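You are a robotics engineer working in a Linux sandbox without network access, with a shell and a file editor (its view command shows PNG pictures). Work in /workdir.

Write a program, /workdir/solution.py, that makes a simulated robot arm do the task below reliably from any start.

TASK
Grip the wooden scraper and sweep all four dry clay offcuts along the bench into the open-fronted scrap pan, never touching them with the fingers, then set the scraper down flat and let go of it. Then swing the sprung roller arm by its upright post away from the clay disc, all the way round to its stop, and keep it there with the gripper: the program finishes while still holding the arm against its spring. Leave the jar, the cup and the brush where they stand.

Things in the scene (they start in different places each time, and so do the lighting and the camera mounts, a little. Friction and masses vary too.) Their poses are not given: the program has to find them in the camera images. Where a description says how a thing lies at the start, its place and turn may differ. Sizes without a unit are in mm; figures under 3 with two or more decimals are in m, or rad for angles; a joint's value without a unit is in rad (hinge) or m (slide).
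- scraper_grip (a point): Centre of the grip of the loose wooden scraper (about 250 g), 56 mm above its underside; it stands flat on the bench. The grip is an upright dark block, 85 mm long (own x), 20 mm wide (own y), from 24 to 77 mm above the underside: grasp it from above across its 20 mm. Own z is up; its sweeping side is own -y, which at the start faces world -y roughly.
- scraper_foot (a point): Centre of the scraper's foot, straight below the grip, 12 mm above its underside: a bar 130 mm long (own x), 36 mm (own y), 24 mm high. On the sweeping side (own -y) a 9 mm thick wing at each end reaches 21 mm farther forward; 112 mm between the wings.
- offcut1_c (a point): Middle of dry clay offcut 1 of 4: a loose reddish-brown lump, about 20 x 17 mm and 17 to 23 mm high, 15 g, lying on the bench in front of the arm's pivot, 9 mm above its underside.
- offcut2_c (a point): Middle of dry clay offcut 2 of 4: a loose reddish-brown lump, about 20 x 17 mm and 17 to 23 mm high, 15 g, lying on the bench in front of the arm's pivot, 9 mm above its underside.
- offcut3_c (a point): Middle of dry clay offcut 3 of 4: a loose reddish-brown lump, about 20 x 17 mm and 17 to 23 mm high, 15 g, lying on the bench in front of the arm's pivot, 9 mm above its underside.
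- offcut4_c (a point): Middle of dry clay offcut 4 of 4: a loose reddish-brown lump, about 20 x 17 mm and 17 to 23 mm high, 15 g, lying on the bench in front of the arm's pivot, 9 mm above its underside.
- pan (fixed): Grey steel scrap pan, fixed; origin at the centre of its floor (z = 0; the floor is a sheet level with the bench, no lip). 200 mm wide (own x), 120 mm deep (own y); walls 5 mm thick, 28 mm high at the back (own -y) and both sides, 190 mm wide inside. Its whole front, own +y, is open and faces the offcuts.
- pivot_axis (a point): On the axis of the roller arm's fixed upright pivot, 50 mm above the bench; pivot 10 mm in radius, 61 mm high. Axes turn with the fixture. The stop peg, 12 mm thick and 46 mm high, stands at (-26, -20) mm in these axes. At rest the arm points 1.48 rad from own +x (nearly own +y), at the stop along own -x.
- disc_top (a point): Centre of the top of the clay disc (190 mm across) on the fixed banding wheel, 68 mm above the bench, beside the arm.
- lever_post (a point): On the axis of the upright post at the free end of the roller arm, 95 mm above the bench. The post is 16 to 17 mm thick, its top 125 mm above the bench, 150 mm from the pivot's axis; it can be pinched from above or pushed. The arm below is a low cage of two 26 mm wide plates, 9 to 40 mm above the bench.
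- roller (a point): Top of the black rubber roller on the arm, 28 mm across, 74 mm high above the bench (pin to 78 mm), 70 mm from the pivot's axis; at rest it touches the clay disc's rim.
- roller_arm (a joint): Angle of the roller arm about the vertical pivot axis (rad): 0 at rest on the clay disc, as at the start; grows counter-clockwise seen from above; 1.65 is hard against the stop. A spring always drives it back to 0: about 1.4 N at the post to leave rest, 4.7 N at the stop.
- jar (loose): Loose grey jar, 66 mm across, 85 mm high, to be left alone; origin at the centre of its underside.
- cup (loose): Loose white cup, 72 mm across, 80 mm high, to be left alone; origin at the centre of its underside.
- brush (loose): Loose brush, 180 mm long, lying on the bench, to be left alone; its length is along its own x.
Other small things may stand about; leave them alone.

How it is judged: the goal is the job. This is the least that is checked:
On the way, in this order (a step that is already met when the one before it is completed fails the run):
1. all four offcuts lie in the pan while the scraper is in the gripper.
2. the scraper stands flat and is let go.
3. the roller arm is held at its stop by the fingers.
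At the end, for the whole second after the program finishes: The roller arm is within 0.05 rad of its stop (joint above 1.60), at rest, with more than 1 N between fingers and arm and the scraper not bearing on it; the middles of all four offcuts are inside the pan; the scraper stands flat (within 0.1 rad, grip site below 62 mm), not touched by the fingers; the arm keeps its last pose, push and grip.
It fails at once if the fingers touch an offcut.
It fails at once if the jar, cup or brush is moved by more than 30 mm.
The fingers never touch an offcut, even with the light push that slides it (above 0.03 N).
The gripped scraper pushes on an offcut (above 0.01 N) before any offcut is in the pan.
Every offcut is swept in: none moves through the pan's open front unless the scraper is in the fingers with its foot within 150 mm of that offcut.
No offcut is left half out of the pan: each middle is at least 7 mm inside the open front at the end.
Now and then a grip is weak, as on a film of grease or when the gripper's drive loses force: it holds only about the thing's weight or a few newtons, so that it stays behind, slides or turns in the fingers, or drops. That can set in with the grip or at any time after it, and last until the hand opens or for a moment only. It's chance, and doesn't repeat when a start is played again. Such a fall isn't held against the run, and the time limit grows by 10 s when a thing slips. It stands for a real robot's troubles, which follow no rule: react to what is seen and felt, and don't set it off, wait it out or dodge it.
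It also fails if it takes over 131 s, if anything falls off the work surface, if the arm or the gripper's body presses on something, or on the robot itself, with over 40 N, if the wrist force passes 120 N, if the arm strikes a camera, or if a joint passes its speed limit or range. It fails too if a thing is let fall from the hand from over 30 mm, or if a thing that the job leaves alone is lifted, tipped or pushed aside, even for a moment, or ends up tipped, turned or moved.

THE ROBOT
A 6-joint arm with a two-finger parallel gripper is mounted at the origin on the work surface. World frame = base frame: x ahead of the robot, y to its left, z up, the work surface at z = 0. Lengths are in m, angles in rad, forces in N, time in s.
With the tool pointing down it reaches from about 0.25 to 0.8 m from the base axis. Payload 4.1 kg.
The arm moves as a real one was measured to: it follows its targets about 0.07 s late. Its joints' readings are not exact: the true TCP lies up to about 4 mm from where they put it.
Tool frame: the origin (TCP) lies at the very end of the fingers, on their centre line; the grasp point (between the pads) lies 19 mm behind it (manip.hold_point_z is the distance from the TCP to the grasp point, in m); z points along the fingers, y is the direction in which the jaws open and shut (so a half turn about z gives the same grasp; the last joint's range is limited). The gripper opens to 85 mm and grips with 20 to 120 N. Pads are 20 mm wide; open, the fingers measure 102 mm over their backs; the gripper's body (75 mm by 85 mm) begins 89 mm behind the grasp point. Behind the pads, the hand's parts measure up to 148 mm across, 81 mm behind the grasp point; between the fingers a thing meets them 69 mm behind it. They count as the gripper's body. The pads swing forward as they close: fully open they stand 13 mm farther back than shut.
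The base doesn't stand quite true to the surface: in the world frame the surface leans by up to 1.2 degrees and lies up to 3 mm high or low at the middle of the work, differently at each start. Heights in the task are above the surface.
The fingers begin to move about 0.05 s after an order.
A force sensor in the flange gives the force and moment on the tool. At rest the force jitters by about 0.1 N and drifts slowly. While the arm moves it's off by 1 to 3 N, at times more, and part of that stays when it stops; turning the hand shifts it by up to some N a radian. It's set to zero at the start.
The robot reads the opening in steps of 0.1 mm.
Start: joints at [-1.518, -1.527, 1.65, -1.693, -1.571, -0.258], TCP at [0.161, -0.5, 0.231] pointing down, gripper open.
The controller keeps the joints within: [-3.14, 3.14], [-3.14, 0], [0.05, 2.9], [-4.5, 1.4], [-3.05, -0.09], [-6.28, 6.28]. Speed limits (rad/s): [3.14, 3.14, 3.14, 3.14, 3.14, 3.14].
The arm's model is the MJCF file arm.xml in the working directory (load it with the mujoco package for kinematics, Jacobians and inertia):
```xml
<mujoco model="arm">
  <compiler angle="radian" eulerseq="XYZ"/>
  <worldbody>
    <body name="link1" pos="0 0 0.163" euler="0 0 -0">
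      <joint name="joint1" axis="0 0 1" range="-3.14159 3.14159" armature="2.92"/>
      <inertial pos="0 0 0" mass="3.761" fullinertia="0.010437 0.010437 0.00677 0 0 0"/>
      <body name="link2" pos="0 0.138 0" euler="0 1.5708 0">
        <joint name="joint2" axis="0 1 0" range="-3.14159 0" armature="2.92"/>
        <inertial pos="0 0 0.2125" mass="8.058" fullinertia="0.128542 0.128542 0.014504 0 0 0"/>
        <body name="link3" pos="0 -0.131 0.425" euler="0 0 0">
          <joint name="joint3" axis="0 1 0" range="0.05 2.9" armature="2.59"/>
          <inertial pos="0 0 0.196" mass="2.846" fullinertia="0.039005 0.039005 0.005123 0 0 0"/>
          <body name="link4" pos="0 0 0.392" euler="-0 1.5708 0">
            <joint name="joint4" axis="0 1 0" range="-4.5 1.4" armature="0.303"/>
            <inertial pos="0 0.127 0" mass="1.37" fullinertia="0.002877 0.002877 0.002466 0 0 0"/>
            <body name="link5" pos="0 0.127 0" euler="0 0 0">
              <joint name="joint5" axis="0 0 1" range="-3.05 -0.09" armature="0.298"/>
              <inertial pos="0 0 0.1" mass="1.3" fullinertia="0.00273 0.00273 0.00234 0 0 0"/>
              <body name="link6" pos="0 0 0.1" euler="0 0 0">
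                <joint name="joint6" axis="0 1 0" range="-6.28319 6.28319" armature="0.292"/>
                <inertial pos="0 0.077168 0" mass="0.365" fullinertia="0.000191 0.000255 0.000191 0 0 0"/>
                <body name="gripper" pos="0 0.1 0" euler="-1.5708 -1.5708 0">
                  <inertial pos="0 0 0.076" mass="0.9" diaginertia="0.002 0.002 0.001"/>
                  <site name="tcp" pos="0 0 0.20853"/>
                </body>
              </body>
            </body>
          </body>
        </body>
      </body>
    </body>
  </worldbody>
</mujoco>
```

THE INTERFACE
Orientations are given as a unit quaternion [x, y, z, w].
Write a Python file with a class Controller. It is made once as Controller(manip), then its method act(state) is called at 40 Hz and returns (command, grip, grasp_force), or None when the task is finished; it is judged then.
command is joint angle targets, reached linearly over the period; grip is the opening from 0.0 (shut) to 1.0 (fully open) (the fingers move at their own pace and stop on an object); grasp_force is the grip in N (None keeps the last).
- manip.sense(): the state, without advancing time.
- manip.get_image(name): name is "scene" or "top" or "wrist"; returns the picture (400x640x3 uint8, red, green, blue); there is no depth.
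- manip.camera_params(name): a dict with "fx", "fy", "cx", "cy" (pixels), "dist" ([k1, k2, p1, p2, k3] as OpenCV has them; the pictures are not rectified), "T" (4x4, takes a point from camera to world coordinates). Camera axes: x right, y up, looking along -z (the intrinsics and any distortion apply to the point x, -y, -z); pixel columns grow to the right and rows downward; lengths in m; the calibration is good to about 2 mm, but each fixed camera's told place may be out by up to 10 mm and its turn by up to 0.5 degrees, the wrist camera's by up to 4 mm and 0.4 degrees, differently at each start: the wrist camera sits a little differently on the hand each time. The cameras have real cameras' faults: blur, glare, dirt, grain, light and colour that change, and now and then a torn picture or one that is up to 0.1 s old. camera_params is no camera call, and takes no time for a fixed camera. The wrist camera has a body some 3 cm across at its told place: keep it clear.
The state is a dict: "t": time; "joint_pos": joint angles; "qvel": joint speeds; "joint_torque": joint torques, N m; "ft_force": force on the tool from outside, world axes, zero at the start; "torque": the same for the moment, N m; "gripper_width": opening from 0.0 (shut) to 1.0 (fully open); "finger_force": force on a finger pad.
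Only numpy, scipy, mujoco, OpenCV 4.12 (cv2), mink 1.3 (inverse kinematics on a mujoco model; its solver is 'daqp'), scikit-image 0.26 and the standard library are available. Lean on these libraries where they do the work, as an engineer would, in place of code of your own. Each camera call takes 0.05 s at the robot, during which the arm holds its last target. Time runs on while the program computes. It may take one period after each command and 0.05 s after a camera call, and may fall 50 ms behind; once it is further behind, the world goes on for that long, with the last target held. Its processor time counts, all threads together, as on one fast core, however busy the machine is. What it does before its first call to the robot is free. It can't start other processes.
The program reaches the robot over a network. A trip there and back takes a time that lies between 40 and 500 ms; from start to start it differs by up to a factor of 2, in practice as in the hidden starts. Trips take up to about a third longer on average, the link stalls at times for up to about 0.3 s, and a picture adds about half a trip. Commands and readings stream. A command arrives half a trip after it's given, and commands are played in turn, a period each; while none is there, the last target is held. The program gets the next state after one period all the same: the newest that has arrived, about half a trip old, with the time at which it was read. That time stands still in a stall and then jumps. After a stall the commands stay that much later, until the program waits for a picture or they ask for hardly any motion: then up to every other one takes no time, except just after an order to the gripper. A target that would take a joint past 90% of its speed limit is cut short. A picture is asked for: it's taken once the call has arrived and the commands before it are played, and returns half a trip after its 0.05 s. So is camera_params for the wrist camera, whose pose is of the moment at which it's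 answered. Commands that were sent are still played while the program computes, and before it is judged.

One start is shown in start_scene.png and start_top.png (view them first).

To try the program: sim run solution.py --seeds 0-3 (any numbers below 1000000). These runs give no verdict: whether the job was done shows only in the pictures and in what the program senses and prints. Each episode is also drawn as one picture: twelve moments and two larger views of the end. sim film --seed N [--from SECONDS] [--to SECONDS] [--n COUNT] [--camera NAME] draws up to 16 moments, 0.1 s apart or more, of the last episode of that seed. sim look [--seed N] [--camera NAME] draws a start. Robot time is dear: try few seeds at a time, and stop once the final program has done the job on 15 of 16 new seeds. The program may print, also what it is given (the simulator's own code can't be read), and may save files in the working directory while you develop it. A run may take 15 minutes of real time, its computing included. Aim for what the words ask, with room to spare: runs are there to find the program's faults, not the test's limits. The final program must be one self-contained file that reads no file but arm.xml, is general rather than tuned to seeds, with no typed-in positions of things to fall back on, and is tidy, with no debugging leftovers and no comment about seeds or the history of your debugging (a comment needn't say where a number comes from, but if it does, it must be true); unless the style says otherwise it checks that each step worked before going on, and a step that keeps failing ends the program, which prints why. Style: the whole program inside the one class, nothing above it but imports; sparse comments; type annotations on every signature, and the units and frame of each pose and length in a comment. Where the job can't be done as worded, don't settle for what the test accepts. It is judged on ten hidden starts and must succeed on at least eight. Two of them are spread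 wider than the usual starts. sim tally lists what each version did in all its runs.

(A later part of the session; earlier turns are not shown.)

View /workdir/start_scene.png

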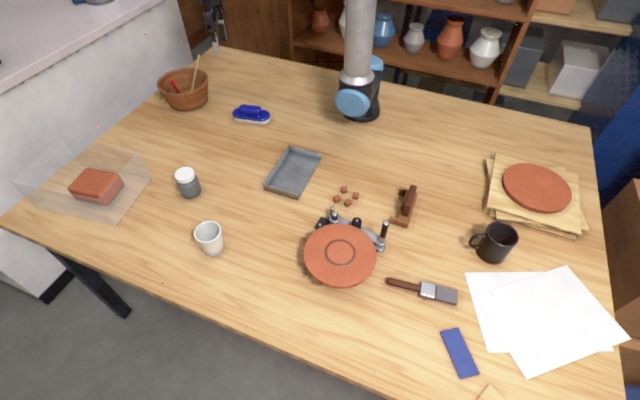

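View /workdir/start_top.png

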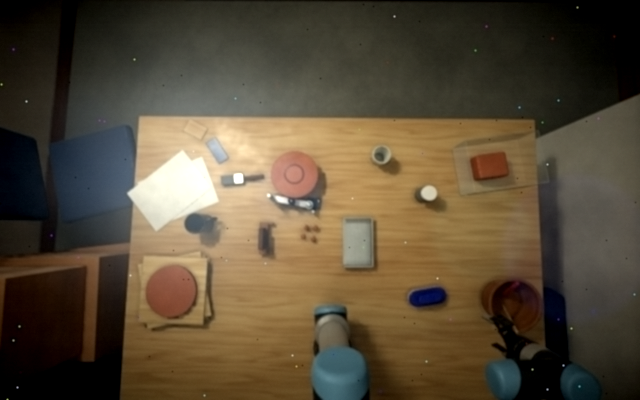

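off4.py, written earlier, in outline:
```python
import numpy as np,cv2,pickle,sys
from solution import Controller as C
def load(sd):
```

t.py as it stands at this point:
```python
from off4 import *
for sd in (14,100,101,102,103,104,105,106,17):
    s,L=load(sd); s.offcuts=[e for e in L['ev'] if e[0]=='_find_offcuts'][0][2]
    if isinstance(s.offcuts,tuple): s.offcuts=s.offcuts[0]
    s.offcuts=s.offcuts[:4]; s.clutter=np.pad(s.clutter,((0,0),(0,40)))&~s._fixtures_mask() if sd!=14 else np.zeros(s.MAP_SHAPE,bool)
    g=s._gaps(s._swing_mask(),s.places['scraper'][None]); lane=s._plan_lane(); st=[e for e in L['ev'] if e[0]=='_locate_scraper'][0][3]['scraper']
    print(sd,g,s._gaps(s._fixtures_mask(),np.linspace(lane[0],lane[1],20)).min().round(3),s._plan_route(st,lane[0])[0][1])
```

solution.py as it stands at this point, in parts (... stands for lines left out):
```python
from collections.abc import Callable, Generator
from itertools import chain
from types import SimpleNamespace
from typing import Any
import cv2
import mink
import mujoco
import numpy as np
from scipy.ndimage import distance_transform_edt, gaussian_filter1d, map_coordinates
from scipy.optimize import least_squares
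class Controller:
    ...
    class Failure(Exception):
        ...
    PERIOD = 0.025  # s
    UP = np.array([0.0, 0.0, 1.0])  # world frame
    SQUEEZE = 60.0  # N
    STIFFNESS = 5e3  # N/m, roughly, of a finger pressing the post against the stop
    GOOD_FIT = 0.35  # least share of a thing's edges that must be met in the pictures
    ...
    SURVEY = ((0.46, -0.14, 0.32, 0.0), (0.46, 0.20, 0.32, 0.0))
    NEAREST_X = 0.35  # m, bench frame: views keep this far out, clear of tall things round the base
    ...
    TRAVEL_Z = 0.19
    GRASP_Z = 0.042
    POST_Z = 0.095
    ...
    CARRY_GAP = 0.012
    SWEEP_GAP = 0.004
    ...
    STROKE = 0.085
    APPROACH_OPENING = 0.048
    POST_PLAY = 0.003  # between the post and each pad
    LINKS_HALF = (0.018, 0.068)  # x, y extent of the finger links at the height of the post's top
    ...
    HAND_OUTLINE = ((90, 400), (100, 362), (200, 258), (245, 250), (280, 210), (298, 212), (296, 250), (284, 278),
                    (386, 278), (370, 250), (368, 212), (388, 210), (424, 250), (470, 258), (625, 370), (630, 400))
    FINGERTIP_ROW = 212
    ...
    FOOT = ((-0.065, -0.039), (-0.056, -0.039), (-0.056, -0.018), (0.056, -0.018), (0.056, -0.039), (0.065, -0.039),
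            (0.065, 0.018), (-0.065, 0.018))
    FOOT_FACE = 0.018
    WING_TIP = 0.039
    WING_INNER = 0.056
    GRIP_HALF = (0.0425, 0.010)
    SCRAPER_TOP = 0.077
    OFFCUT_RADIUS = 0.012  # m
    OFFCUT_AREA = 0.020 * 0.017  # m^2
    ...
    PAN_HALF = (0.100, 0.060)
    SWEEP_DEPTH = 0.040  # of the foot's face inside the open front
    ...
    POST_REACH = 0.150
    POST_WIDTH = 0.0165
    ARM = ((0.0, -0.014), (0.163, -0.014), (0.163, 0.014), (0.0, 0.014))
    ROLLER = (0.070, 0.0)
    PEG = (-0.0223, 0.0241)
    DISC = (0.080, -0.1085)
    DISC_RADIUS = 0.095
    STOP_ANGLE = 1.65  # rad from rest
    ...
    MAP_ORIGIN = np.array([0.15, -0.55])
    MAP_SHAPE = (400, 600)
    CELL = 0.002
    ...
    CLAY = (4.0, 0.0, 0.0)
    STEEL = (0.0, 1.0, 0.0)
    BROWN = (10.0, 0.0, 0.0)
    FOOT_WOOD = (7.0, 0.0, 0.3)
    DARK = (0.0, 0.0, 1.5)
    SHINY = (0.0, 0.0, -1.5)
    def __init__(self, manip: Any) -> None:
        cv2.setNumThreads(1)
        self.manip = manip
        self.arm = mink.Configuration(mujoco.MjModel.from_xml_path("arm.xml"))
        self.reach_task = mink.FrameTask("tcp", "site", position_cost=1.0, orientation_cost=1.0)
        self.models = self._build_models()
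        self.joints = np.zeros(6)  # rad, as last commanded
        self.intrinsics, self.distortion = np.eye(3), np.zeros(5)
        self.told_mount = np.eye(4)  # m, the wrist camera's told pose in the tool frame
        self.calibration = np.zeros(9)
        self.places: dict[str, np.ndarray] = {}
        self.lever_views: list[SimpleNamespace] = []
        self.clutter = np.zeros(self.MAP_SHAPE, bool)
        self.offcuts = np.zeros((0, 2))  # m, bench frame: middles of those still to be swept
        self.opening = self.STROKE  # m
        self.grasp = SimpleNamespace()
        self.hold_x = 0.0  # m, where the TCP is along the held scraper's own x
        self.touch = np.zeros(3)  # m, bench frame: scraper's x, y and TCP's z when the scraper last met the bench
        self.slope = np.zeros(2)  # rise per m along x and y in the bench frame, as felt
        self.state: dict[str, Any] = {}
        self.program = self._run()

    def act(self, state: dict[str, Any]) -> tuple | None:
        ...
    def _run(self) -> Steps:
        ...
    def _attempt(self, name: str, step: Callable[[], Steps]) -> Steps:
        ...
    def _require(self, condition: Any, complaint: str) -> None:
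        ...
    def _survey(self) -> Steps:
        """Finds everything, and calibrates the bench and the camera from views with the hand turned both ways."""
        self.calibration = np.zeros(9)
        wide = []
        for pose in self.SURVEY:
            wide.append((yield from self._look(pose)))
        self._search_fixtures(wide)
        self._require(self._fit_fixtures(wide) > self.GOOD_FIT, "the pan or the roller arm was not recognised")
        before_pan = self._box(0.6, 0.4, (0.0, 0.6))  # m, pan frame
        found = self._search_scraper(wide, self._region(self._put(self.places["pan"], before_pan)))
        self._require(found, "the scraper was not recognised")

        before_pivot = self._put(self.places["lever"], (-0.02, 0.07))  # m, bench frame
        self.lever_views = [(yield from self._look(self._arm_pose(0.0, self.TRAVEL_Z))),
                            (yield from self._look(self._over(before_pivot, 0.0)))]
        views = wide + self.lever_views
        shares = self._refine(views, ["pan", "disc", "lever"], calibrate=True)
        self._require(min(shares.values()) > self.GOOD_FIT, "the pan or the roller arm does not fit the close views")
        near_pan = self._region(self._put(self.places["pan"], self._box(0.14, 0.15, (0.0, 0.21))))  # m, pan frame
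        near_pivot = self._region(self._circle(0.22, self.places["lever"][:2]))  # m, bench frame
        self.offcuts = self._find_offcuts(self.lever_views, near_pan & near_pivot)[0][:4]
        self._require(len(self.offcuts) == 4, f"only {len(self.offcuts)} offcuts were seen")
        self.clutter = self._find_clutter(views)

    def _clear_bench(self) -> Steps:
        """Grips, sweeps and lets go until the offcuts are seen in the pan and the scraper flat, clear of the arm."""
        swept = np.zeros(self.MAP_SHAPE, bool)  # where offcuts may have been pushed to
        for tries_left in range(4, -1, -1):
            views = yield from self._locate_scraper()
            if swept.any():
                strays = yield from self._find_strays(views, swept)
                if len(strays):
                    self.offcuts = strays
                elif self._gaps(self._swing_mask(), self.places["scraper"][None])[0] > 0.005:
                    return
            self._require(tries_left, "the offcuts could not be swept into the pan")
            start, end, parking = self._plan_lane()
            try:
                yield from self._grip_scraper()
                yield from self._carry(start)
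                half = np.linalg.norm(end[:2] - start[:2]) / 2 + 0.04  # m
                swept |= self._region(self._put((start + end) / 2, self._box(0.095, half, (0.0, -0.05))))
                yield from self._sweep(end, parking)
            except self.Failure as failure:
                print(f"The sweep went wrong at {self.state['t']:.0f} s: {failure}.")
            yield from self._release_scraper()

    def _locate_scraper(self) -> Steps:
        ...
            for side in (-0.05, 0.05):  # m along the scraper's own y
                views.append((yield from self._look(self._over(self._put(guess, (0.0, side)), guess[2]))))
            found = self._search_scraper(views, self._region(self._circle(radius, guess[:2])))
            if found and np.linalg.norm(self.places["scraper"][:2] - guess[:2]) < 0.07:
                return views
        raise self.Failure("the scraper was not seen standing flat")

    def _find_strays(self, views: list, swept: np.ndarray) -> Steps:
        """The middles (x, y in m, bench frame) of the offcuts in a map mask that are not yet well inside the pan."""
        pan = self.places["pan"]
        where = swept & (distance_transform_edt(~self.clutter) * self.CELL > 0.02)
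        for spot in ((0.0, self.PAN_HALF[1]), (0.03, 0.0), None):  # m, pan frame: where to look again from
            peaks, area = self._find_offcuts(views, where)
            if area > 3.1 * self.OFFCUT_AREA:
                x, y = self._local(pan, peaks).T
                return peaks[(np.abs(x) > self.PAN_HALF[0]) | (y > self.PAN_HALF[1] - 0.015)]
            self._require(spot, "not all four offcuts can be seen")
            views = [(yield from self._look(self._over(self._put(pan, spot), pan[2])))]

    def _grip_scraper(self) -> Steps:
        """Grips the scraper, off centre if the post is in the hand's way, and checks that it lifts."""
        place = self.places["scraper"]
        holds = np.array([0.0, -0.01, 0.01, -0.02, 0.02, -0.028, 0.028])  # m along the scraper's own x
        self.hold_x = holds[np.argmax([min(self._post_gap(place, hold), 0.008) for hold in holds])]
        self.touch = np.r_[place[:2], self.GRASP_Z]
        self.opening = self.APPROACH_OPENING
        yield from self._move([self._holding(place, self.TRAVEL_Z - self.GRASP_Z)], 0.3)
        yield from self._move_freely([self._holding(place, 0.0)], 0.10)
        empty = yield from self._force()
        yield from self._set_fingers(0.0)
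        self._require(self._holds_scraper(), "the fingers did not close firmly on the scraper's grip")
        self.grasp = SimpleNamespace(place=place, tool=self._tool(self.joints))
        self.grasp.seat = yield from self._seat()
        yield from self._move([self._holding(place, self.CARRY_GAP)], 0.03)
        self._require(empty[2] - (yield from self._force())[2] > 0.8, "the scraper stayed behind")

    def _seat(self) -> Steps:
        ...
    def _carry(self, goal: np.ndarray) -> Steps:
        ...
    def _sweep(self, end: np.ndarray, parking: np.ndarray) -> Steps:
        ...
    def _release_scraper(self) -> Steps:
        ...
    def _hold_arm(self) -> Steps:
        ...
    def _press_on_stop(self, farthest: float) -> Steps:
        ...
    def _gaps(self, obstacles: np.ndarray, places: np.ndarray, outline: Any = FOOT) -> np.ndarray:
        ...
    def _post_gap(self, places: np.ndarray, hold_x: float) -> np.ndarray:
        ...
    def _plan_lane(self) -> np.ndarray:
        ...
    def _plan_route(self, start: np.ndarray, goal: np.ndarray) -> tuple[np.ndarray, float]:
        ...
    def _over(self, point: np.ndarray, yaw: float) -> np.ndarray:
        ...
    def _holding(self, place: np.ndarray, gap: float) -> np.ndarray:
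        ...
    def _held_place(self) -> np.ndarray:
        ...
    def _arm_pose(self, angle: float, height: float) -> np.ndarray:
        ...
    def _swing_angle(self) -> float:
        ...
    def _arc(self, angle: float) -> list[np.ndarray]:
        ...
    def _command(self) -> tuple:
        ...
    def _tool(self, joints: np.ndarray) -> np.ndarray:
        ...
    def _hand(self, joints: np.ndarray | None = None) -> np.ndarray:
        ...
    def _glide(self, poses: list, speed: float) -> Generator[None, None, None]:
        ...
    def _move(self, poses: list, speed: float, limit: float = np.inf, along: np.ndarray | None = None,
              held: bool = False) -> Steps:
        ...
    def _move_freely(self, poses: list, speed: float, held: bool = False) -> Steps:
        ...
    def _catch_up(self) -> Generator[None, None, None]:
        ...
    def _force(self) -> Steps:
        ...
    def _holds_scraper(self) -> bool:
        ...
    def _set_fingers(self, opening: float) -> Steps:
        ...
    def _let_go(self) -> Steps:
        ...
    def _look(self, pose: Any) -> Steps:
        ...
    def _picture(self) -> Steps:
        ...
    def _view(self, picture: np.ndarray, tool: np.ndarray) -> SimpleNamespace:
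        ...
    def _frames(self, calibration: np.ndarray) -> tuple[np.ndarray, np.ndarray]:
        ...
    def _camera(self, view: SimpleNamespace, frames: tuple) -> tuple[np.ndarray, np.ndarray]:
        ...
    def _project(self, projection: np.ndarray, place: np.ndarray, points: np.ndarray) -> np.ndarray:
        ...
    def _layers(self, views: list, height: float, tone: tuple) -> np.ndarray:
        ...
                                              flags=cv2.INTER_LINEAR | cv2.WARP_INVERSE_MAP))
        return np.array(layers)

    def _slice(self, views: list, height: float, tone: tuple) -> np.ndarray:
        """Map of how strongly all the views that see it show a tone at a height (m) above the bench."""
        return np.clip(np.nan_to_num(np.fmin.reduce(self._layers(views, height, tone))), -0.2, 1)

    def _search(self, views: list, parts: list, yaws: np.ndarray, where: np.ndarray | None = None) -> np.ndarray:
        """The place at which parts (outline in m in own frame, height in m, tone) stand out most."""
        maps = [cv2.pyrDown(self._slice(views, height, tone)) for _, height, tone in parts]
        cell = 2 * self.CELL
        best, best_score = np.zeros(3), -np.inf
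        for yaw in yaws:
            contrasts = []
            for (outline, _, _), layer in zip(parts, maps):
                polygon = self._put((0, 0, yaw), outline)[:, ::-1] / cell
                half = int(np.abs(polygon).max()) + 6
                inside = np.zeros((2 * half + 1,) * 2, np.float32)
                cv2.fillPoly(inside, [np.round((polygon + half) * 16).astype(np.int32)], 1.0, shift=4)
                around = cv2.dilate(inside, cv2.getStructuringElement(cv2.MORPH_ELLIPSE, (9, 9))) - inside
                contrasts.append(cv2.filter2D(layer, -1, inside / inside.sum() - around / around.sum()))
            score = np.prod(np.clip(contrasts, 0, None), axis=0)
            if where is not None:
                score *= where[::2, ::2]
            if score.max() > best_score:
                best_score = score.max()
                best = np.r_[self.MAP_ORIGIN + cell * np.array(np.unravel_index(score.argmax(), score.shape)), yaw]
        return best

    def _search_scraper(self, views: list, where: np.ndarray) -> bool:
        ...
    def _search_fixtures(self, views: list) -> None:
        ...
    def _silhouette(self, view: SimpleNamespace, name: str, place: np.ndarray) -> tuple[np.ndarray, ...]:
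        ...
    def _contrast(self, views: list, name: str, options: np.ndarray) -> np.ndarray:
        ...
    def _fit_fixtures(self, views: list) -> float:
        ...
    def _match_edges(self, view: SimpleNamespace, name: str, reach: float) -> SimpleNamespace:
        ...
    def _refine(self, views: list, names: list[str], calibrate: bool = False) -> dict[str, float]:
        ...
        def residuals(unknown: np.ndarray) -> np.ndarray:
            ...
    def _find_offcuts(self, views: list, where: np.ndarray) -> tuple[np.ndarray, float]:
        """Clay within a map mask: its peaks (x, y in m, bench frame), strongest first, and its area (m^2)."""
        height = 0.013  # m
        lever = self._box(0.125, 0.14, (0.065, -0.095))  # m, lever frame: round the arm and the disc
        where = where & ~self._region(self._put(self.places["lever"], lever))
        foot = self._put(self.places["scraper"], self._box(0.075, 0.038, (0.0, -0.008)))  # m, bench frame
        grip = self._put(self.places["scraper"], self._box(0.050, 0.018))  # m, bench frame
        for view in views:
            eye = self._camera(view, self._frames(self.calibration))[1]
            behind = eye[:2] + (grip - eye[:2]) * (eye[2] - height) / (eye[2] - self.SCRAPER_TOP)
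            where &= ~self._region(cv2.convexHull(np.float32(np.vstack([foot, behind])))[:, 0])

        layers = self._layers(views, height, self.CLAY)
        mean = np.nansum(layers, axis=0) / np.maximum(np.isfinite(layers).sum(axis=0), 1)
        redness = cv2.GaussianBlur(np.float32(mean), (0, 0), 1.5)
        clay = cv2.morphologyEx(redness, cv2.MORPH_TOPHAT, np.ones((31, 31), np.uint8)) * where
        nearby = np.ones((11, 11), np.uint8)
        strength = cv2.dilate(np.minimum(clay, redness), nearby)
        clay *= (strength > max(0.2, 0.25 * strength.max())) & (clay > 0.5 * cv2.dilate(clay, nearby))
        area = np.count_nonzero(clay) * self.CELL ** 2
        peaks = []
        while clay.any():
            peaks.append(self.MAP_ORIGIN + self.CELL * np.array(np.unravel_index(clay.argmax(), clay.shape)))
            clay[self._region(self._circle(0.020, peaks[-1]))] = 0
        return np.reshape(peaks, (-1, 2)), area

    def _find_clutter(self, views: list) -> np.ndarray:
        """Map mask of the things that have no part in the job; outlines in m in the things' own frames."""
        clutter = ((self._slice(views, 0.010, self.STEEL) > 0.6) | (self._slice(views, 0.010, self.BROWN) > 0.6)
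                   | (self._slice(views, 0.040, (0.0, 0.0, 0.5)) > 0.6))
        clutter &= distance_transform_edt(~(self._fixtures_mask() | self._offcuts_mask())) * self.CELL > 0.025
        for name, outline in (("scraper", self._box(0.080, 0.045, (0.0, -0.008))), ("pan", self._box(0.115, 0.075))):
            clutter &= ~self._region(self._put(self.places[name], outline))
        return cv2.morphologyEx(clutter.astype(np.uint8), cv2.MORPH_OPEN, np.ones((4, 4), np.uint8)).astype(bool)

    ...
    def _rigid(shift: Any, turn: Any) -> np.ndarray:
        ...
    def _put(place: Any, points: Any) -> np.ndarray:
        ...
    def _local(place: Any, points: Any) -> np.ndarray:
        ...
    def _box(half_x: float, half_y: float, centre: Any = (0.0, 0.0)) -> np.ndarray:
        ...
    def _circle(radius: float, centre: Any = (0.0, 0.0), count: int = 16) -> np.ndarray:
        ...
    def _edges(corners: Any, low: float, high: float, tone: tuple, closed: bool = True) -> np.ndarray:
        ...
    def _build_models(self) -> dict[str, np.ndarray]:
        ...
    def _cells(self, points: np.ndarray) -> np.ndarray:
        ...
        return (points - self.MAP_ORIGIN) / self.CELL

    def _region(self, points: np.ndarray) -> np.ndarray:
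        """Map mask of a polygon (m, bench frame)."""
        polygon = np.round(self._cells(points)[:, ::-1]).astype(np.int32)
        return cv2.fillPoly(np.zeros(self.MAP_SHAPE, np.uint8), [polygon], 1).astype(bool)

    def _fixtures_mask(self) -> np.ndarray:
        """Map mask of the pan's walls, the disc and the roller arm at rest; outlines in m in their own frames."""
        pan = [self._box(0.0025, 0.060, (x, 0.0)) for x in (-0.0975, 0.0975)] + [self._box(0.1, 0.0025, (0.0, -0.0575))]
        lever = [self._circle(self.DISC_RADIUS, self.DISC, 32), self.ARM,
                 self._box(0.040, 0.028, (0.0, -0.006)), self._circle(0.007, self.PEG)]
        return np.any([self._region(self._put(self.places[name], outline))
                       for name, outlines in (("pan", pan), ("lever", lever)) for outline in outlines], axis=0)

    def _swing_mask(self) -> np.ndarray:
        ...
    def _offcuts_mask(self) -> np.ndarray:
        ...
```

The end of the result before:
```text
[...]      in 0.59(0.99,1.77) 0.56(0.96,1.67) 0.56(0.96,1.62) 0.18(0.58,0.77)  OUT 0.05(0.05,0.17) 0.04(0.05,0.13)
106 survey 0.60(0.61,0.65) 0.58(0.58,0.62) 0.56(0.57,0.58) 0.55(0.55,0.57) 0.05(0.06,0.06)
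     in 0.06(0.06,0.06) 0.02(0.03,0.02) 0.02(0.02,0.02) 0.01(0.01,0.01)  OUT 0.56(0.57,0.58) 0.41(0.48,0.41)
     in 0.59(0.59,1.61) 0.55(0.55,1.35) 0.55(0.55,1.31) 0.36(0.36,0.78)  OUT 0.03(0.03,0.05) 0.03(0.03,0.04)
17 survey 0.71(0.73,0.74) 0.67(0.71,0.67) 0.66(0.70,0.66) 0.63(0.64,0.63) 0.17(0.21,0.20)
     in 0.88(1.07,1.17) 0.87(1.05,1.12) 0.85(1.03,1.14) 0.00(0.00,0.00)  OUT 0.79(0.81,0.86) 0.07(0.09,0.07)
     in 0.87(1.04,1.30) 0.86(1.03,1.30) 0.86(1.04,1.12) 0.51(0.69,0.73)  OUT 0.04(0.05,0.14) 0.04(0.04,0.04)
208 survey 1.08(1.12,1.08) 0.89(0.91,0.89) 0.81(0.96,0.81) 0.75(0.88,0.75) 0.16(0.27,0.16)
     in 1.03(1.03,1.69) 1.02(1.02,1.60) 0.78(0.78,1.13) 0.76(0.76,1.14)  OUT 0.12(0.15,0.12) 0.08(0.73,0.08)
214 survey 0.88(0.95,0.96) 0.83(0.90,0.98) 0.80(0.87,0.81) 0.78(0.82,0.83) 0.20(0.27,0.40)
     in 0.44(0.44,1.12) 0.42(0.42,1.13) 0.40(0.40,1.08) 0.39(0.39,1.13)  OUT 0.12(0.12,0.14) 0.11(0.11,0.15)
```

```bash
cd /workdir; python - <<'E'
s=open('solution.py').read()
def rep(a,b):
    global s
    assert s.count(a)==1,(a,s.count(a)); s=s.replace(a,b)
a=s.index("        layers = self._layers(views, height, self.CLAY)"); b=s.index("        area = np.count_nonzero")
s=s[:a]+'''        # Shaded steel looks red in tinted light, but only clay is also less grey than what is round it.
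        redness, warmth = (self._blend(views, height, tone) for tone in (self.CLAY, self.WARM))
        clay = where * np.minimum(*(cv2.morphologyEx(layer, cv2.MORPH_TOPHAT, np.ones((31, 31), np.uint8))
                                    for layer in (redness, warmth)))
        nearby = np.ones((11, 11), np.uint8)
        strength = cv2.dilate(np.minimum(clay, redness), nearby)
        clay *= (strength > max(0.22, 0.3 * strength.max())) & (clay > 0.5 * cv2.dilate(clay, nearby))
'''+s[b:]
rep('''    def _search(self''','''    def _blend(self, views: list, height: float, tone: tuple) -> np.ndarray:
        """Smoothed map of a tone at a height (m) above the bench, averaged over the views that see it."""
        layers = self._layers(views, height, tone)
        mean = np.nansum(layers, axis=0) / np.maximum(np.isfinite(layers).sum(axis=0), 1)
        return cv2.GaussianBlur(np.float32(mean), (0, 0), 1.5)

    def _search(self''')
rep("    BROWN = ","    WARM = (0.0, -1.0, 0.0)\n    BROWN = ")
a=s.index("        for spot in ((0.0, self.PAN_HALF[1])"); b=s.index("    def _grip_scraper")
s=s[:a]+'''        for look, spot in enumerate((None, (0.02, 0.06), (-0.02, 0.0))):  # m, pan frame: where to look again from
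            if spot:
                views = views + [(yield from self._look(self._over(self._put(pan, spot), pan[2])))]
            peaks, area = self._find_offcuts(views, where)
            x, y = self._local(pan, peaks).T
            strays = peaks[(np.abs(x) > self.PAN_HALF[0]) | (y > self.PAN_HALF[1] - 0.015)]
            if area > 3.1 * self.OFFCUT_AREA and (look > 0 or not len(strays)):
                return strays
        raise self.Failure("not all four offcuts can be seen")

'''+s[b:]
open('solution.py','w').write(s)
E
cat > t.py <<'E'
from off4 import *
for sd in (14,28,100,101,102,103,104,105,106,17,208,214):
    s,L=load(sd); A=[s._view(p[0],p[1]) for p in L['pics']]; s.places=dict([e for e in L['ev'] if e[0]=='_survey'][0][3])
    p,a=s._find_offcuts(A[2:4],s._region(s._put(s.places["pan"], s._box(0.14, 0.15, (0.0, 0.21))))&s._region(s._circle(.22,s.places['lever'][:2])))
    old=[e for e in L['ev'] if e[0]=='_find_offcuts'][0][2]
    if isinstance(old,tuple): old=old[0]
    print(sd,'survey',len(p),round(a/s.OFFCUT_AREA,2),np.linalg.norm(p[:,None]-old[None,:4],axis=2).min(1))
    for e in [e for e in L['ev'] if e[0]=='_find_strays']:
        s.places=dict(e[3]); V=[v for v,p in zip(A,L['pics']) if p[2]<=e[1] and p[3]>.08]; V=V[-3:-1] if sd in(208,214) else V[-2:]
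        p,a=s._find_offcuts(V,s._region(s._put(s.places["pan"], s._box(0.11, 0.2, (0.0, 0.13))))); print('    ',len(p),round(a/s.OFFCUT_AREA,2),s._local(s.places['pan'],p)[:,1])
E
python t.py; awk 'length>120' solution.py
```

```text
14 survey 4 4.34 [0.002  0.0063 0.004  0.0028]
     4 4.48 [ 0.0149 -0.0004 -0.0075  0.0195]
28 survey 4 4.19 [0.     0.0028 0.     0.0028]
     4 4.71 [0.0191 0.003  0.0094 0.0039]
     4 4.44 [-0.0032 -0.02    0.005   0.0032]
100 survey 4 4.38 [0.006  0.0063 0.006  0.006 ]
     4 4.48 [-0.0024  0.0053  0.0179 -0.0138]
101 survey 4 3.36 [0.0072 0.0045 0.0072 0.0063]
     4 3.51 [-0.0043  0.0097  0.0157  0.0117]
102 survey 4 4.06 [0.002  0.0028 0.     0.002 ]
     4 3.56 [-0.0094  0.0095  0.0088 -0.0116]
103 survey 4 4.09 [0.0063 0.0028 0.002  0.0045]
     5 4.33 [ 0.001   0.0117  0.0069  0.0214 -0.0198]
104 survey 4 3.62 [0.0045 0.0045 0.004  0.0072]
     4 3.65 [ 0.0005  0.0192 -0.005   0.0137]
105 survey 4 4.28 [0.0028 0.0028 0.004  0.002 ]
     5 5.53 [ 0.0021  0.0078  0.0114 -0.0179  0.0222]
106 survey 4 4.09 [0.     0.     0.     0.0028]
     5 5.42 [0.1521 0.1496 0.1408 0.1724 0.1422]
     4 5.93 [ 0.0102 -0.0002  0.0068  0.0245]
17 survey 4 4.16 [0.0045 0.0072 0.0072 0.0063]
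     4 5.01 [0.0193 0.0041 0.0145 0.2232]
     3 5.2 [-0.015   0.0021  0.0021]
208 survey 4 3.56 [0.0028 0.0057 0.0028 0.006 ]
     5 5.74 [ 0.0003 -0.0004  0.0158  0.0196 -0.0404]
214 survey 4 5.46 [0.    0.    0.004 0.002]
     7 6.91 [ 0.0071  0.012  -0.0062  0.0145 -0.0475 -0.0457 -0.0469]
```

```bash
cd /workdir; python - <<'E'
s=open('solution.py').read()
a=s.index("        clay = where * np.minimum("); b=s.index("        clay *= (strength")
s=s[:a]+'''        clay, warm = (where * cv2.morphologyEx(layer, cv2.MORPH_TOPHAT, np.ones((31, 31), np.uint8))
                      for layer in (redness, warmth))
        nearby = np.ones((11, 11), np.uint8)
        strength = cv2.dilate(np.min([clay, warm, redness], axis=0), nearby)
'''+s[b:]
open('solution.py','w').write(s)
E
python t.py && sim run solution.py --seeds 214 | grep -v drawn
```

```text
14 survey 4 4.01 [0.     0.002  0.0028 0.    ]
     4 4.48 [ 0.0149 -0.0004 -0.0075  0.0195]
28 survey 4 4.15 [0.    0.002 0.    0.   ]
     4 4.71 [0.0191 0.003  0.0094 0.0039]
     4 4.44 [-0.0032 -0.02    0.005   0.0032]
100 survey 4 4.2 [0.    0.    0.002 0.   ]
     4 4.48 [-0.0024  0.0053  0.0179 -0.0138]
101 survey 4 4.06 [0.0028 0.002  0.     0.002 ]
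     4 3.52 [-0.0043  0.0097  0.0157  0.0117]
102 survey 4 3.95 [0.002  0.002  0.0028 0.002 ]
     4 3.56 [-0.0094  0.0095  0.0088 -0.0116]
103 survey 4 3.69 [0.    0.002 0.    0.002]
     5 4.33 [ 0.001   0.0117  0.0069  0.0214 -0.0198]
104 survey 4 3.87 [0.002 0.002 0.    0.002]
     4 3.65 [ 0.0005  0.0192 -0.005   0.0137]
105 survey 4 3.96 [0.    0.002 0.002 0.   ]
     5 5.53 [ 0.0021  0.0078  0.0114 -0.0179  0.0222]
106 survey 4 4.08 [0. 0. 0. 0.]
     3 4.8 [0.1545 0.147  0.1553]
     4 5.93 [ 0.0102 -0.0002  0.0068  0.0245]
17 survey 4 3.67 [0. 0. 0. 0.]
     4 5.18 [0.0193 0.0041 0.0145 0.2272]
     3 5.2 [-0.015   0.0021  0.0021]
208 survey 4 3.73 [0. 0. 0. 0.]
     6 6.6 [ 0.0003 -0.0004 -0.0543  0.0158  0.0196 -0.0322]
214 survey 4 5.42 [0. 0. 0. 0.]
     9 9.73 [-0.0477 -0.0538  0.0071  0.012  -0.0489 -0.0062  0.0145 -0.0526 -0.0336]
seed 214: ran (66.02 s, 1.6 s of it while the program computed)
  peaks (forces smoothed over 0.04 s; joint_speed as a share of its limit): {'wrist_N': 34.09, 'joint_speed': 0.61}
  printed:
    Done at 64 s: offcuts in the pan, scraper down, roller arm held at its stop.
1 run
```

```bash
cd /workdir; python - <<'E'
s=open('solution.py').read()
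a='''        where = swept & (distance_transform_edt(~self.clutter) * self.CELL > 0.02)
'''
assert a in s
s=s.replace(a,'''        where = swept & ~self._widen(self.clutter, 0.02) & ~self._widen(self._fixtures_mask(), 0.008)
''')
a='''        clutter &= distance_transform_edt(~(self._fixtures_mask() | self._offcuts_mask())) * self.CELL > 0.025
'''
assert a in s
s=s.replace(a,'''        clutter &= ~self._widen(self._fixtures_mask() | self._offcuts_mask(), 0.025)
''')
s=s.replace('''    def _fixtures_mask(self)''','''    def _widen(self, mask: np.ndarray, margin: float) -> np.ndarray:
        """A map mask grown by a margin (m)."""
        return distance_transform_edt(~mask) * self.CELL <= margin

    def _fixtures_mask(self)''')
open('solution.py','w').write(s)
E
sed -i 's/s._box(0.11, 0.2, (0.0, 0.13)))))/s._box(0.11, 0.2, (0.0, 0.13))))\&~s._widen(s._fixtures_mask(),.008))/' t.py; python t.py | grep -v survey && sim run solution.py --seeds 300-307 | grep -v -e drawn -e printed
```

```text
     4 4.48 [ 0.0149 -0.0004 -0.0075  0.0195]
     4 4.71 [0.0191 0.003  0.0094 0.0039]
     4 4.44 [-0.0032 -0.02    0.005   0.0032]
     4 4.48 [-0.0024  0.0053  0.0179 -0.0138]
     4 3.52 [-0.0043  0.0097  0.0157  0.0117]
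     4 3.56 [-0.0094  0.0095  0.0088 -0.0116]
     5 4.33 [ 0.001   0.0117  0.0069  0.0214 -0.0198]
     4 3.65 [ 0.0005  0.0192 -0.005   0.0137]
     5 5.53 [ 0.0021  0.0078  0.0114 -0.0179  0.0222]
     3 4.8 [0.1545 0.147  0.1553]
     4 5.93 [ 0.0102 -0.0002  0.0068  0.0245]
     4 5.18 [0.0193 0.0041 0.0145 0.2272]
     3 5.2 [-0.015   0.0021  0.0021]
     4 4.71 [ 0.0003 -0.0004  0.0158  0.0196]
     6 5.52 [-0.046   0.0071  0.012  -0.0452 -0.0062  0.0145]
seed 300: ran (64.03 s, 1.41 s of it while the program computed)
  peaks (forces smoothed over 0.04 s; joint_speed as a share of its limit): {'wrist_N': 15.6, 'joint_speed': 0.61}
    Done at 62 s: offcuts in the pan, scraper down, roller arm held at its stop.
seed 301: ran (65.8 s, 1.28 s of it while the program computed)
  peaks (forces smoothed over 0.04 s; joint_speed as a share of its limit): {'wrist_N': 22.4, 'joint_speed': 0.6}
    Done at 64 s: offcuts in the pan, scraper down, roller arm held at its stop.
seed 302: ran (70.32 s, 1.41 s of it while the program computed)
  peaks (forces smoothed over 0.04 s; joint_speed as a share of its limit): {'wrist_N': 42.76, 'joint_speed': 0.63}
    Done at 69 s: offcuts in the pan, scraper down, roller arm held at its stop.
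seed 303: ran (62.88 s, 1.48 s of it while the program computed)
  peaks (forces smoothed over 0.04 s; joint_speed as a share of its limit): {'wrist_N': 26.6, 'joint_speed': 0.59}
    Done at 61 s: offcuts in the pan, scraper down, roller arm held at its stop.
seed 304: ran (65.3 s, 1.43 s of it while the program computed)
  peaks (forces smoothed over 0.04 s; joint_speed as a share of its limit): {'wrist_N': 33.1, 'joint_speed': 0.59}
    Done at 64 s: offcuts in the pan, scraper down, roller arm held at its stop.
seed 305: ran (34.53 s, 2.05 s of it while the program computed)
  peaks (forces smoothed over 0.04 s; joint_speed as a share of its limit): {'wrist_N': 2.92, 'joint_speed': 0.6}
    The survey went wrong at 12 s: only 2 offcuts were seen.
    The survey went wrong at 22 s: only 2 offcuts were seen.
    The survey went wrong at 33 s: only 2 offcuts were seen.
    Giving up at 33 s: the survey keeps failing
seed 306: ran (65.91 s, 1.39 s of it while the program computed)
  peaks (forces smoothed over 0.04 s; joint_speed as a share of its limit): {'wrist_N': 29.03, 'joint_speed': 0.61}
    Done at 64 s: offcuts in the pan, scraper down, roller arm held at its stop.
seed 307: ran (65.42 s, 1.31 s of it while the program computed)
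  peaks (forces smoothed over 0.04 s; joint_speed as a share of its limit): {'wrist_N': 26.17, 'joint_speed': 0.61}
    Done at 64 s: offcuts in the pan, scraper down, roller arm held at its stop.
8 run
```

```bash
cd /workdir; cat > stop.py <<'E'

Base2 = Controller
class Controller(Base2):
    def _attempt(s, n, step):
        yield from step()
    def _clear_bench(s):
        raise s.Failure('survey only'); yield
E
cat solution.py dbg_tail.py stop.py > dbg.py; sim run dbg.py --seeds 305; mv data/r*.pkl data/e305.pkl; cat > t4.py <<'E'
from off4 import *
s,L=load(305); P=L['pics'][:4]; V=[s._view(p[0],p[1]) for p in P]
c=s._cells(s._put(s.places['pan'],(0,0.2))).astype(int); sl=np.s_[c[0]-60:c[0]+60,c[1]-80:c[1]+80]
rows=[np.hstack([cv2.resize(p[0][:,:,::-1],(480,300)) for p in P])]
for t in (s.CLAY,s.WARM):
    rows.append(np.hstack([cv2.resize(cv2.cvtColor(np.clip(np.nan_to_num(m)*160+80,0,255).astype(np.uint8),cv2.COLOR_GRAY2BGR)[sl][::-1,::-1],(480,360)) for m in s._layers(V,.013,t)]))
cv2.imwrite('m.png',np.vstack(rows))
E
python t4.py
```

View /workdir/m.png

```text
seed 305: ran (14.04 s, 0.69 s of it while the program computed)
  peaks (forces smoothed over 0.04 s; joint_speed as a share of its limit): {'wrist_N': 1.4, 'joint_speed': 0.6}
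  printed:
    5.8 _fit_fixtures 0.8930360273248188
    5.8 _search_scraper True
    11.8 _find_offcuts (array([ 0.0378,  0.2266, -0.0001,  0.2314]), np.float64(1.8))
    Giving up at 12 s: only 2 offcuts were seen
seed 305 drawn, picture: /workdir/pics/film_46_305.png
1 run
```

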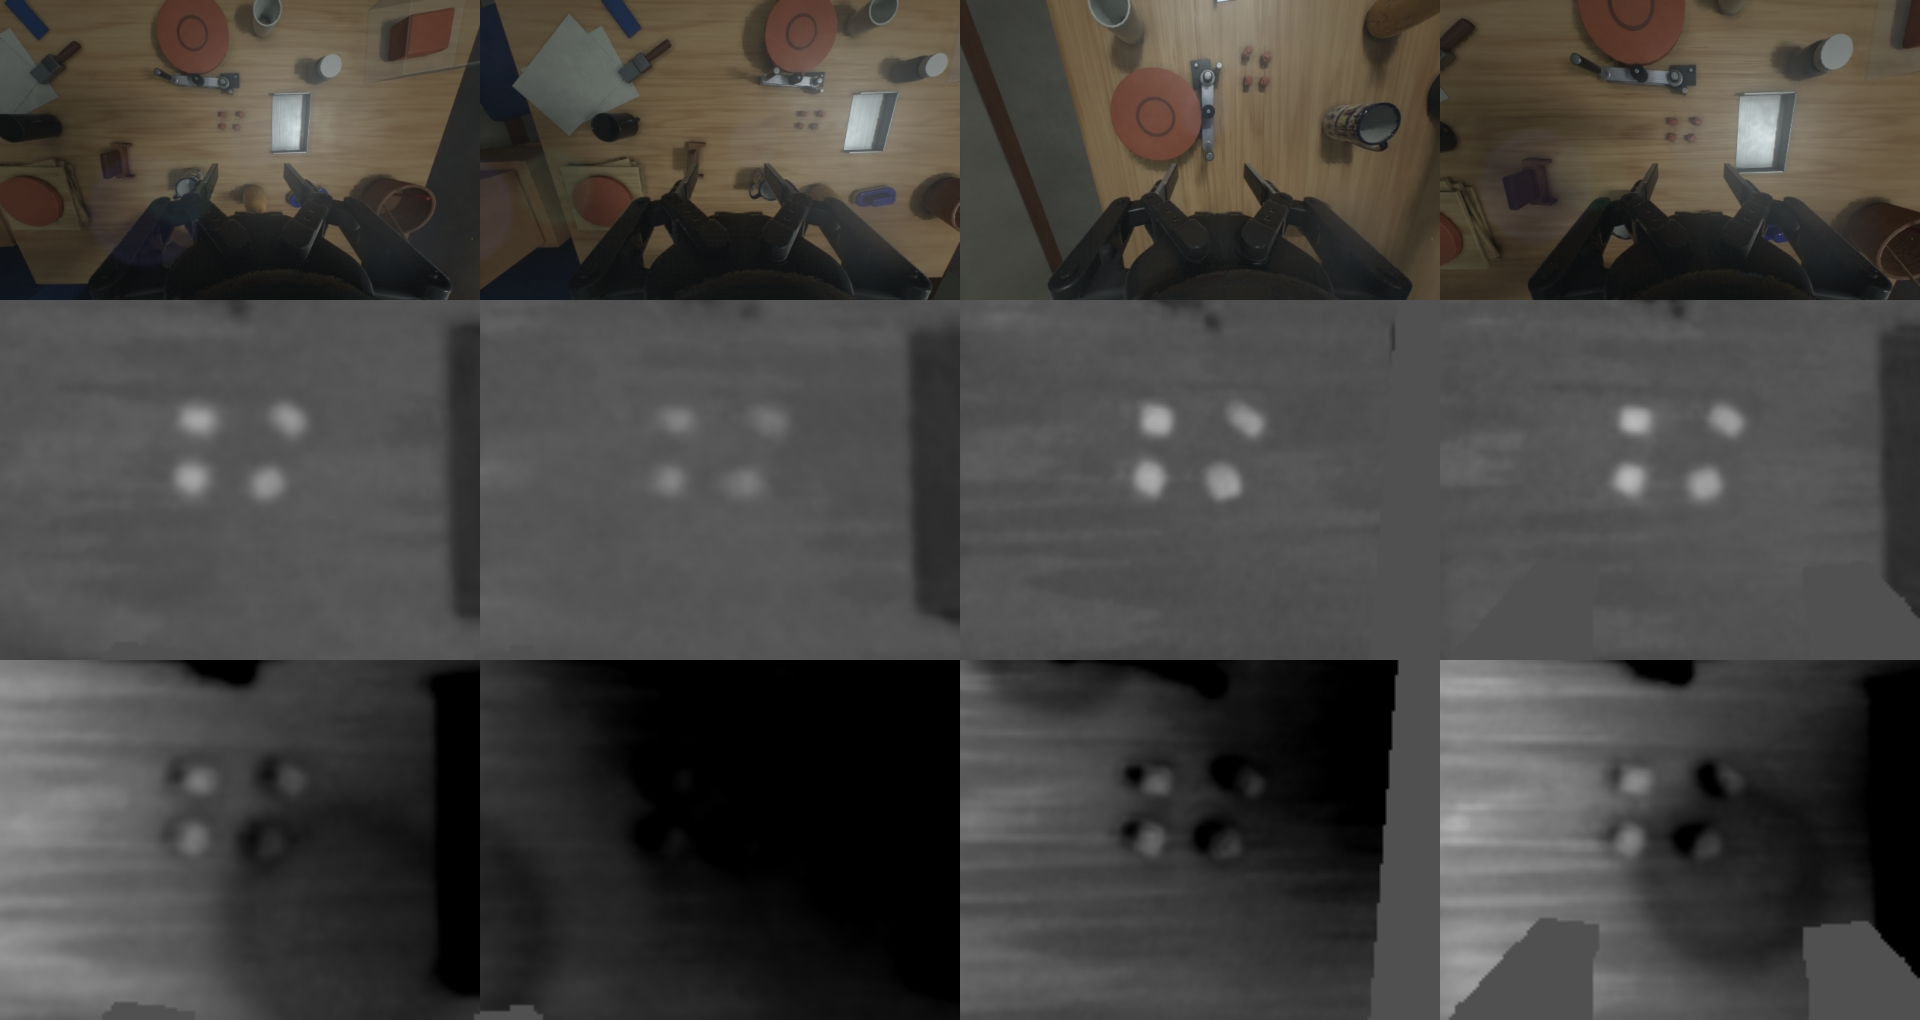

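```bash
cd /workdir; python - <<'E'
s=open('solution.py').read()
def rep(a,b):
    global s
    assert s.count(a)==1,(a,s.count(a)); s=s.replace(a,b)
a=s.index("        # Shaded steel looks red"); b=s.index("    def _find_clutter")
s=s[:a]+'''        redness, warmth = (self._blend(views, height, tone) for tone in (self.CLAY, self.WARM))
        clay, warm = (where * cv2.morphologyEx(layer, cv2.MORPH_TOPHAT, np.ones((31, 31), np.uint8))
                      for layer in (redness, warmth))
        # Shaded steel looks red in tinted light, so on the pan clay must also be less grey than what is round it.
        on_pan = self._region(self._put(self.places["pan"], self._box(0.115, 0.075)))  # m, pan frame
        nearby = np.ones((11, 11), np.uint8)
        strength = cv2.dilate(np.min([clay, redness, np.where(on_pan, warm, clay)], axis=0), nearby)
        clay *= (strength > max(0.17, 0.25 * strength.max())) & (clay > 0.5 * cv2.dilate(clay, nearby))
        area = np.count_nonzero(clay) * self.CELL ** 2
        peaks = []
        while clay.any():
            cell = np.unravel_index(clay.argmax(), clay.shape)
            peaks.append(np.r_[self.MAP_ORIGIN + self.CELL * np.array(cell), strength[cell]])
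            clay[self._region(self._circle(0.020, peaks[-1][:2]))] = 0
        return np.reshape(peaks, (-1, 3)), area

'''+s[b:]
rep("its peaks (x, y in m, bench frame), strongest first, and its area (m^2).","its peaks (x, y in m, bench frame, and redness), reddest first, and area (m^2).")
rep('''        self.offcuts = self._find_offcuts(self.lever_views, near_pan & near_pivot)[0][:4]
        self._require(len(self.offcuts) == 4, f"only {len(self.offcuts)} offcuts were seen")
''','''        peaks = self._find_offcuts(self.lever_views, near_pan & near_pivot)[0][:4]
        self._require(len(peaks) == 4, f"only {len(peaks)} offcuts were seen")
        self.offcuts, self.redness = peaks[:, :2], peaks[:, 2].min()
''')
rep('''            x, y = self._local(pan, peaks).T
            strays = peaks[(''','''            lumps = peaks[peaks[:, 2] > 0.45 * self.redness, :2]
            x, y = self._local(pan, lumps).T
            strays = lumps[(''')
rep('''        self.opening = self.STROKE  # m
''','''        self.redness = 0.0  # of the faintest offcut in the survey
        self.opening = self.STROKE  # m
''')
open('solution.py','w').write(s)
E
cat > t.py <<'E'
from off4 import *
np.set_printoptions(precision=2)
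for sd in (305,14,28,100,101,102,103,104,105,106,17,208,214):
    s,L=load(sd); A=[s._view(p[0],p[1]) for p in L['pics']]
    if sd!=305: s.places=dict([e for e in L['ev'] if e[0]=='_survey'][0][3])
    p,a=s._find_offcuts(A[2:4],s._region(s._put(s.places["pan"], s._box(0.14, 0.15, (0.0, 0.21))))&s._region(s._circle(.22,s.places['lever'][:2])))
    print(sd,'survey',p[:,2],'thr',round(.45*p[:4,2].min(),2))
    for e in [e for e in L['ev'] if e[0]=='_find_strays']:
        s.places=dict(e[3]); V=[v for v,p in zip(A,L['pics']) if p[2]<=e[1] and p[3]>.08]; V=V[-3:-1] if sd in(208,214) else V[-2:]
        p,a=s._find_offcuts(V,s._region(s._put(s.places["pan"], s._box(0.11, 0.2, (0.0, 0.13))))&~s._widen(s._fixtures_mask(),.008)); y=s._local(s.places['pan'],p[:,:2])[:,1]
        print('     area',round(a/s.OFFCUT_AREA,1),'in',p[y<.045,2],'OUT',p[y>=.045,2],y[y>=.045])
E
python t.py; awk 'length>120' solution.py
```

```text
305 survey [0.55 0.54 0.44 0.4 ] thr 0.18
14 survey [0.75 0.73 0.69 0.67] thr 0.3
     area 4.5 in [0.63 0.61 0.61 0.57] OUT [] []
28 survey [0.66 0.66 0.65 0.62] thr 0.28
     area 5.5 in [0.56 0.46 0.41 0.38] OUT [0.2 0.2] [0.09 0.11]
     area 4.4 in [0.64 0.63 0.54 0.43] OUT [] []
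100 survey [0.97 0.96 0.91 0.85] thr 0.38
     area 4.5 in [1.1  0.94 0.98 0.89] OUT [] []
101 survey [0.83 0.82 0.83 0.8 ] thr 0.36
     area 3.5 in [0.82 0.67 0.7  0.58] OUT [] []
102 survey [0.63 0.63 0.62 0.59] thr 0.26
     area 3.6 in [0.35 0.35 0.3  0.29] OUT [] []
103 survey [0.92 0.92 0.91 0.9 ] thr 0.41
     area 4.3 in [1.   0.97 0.96 0.91 0.91] OUT [] []
104 survey [0.82 0.82 0.71 0.66] thr 0.29
     area 3.6 in [0.82 0.71 0.48 0.45] OUT [] []
105 survey [0.54 0.53 0.53 0.52] thr 0.23
     area 5.5 in [0.59 0.56 0.56 0.52 0.53] OUT [] []
106 survey [0.6  0.58 0.57 0.56] thr 0.25
     area 4.8 in [] OUT [0.6  0.56 0.55] [0.15 0.15 0.16]
     area 5.9 in [0.59 0.55 0.55 0.56] OUT [] []
17 survey [0.83 0.81 0.82 0.8 ] thr 0.36
     area 5.2 in [0.88 0.87 0.87] OUT [0.88] [0.23]
     area 5.2 in [0.87 0.86 0.87] OUT [] []
208 survey [1.2  1.1  1.06 1.02] thr 0.46
     area 4.7 in [1.03 1.02 0.91 0.95] OUT [] []
214 survey [0.88 0.83 0.8  0.78] thr 0.35
     area 5.7 in [0.3  0.44 0.42 0.31 0.4  0.39 0.17] OUT [] []
```

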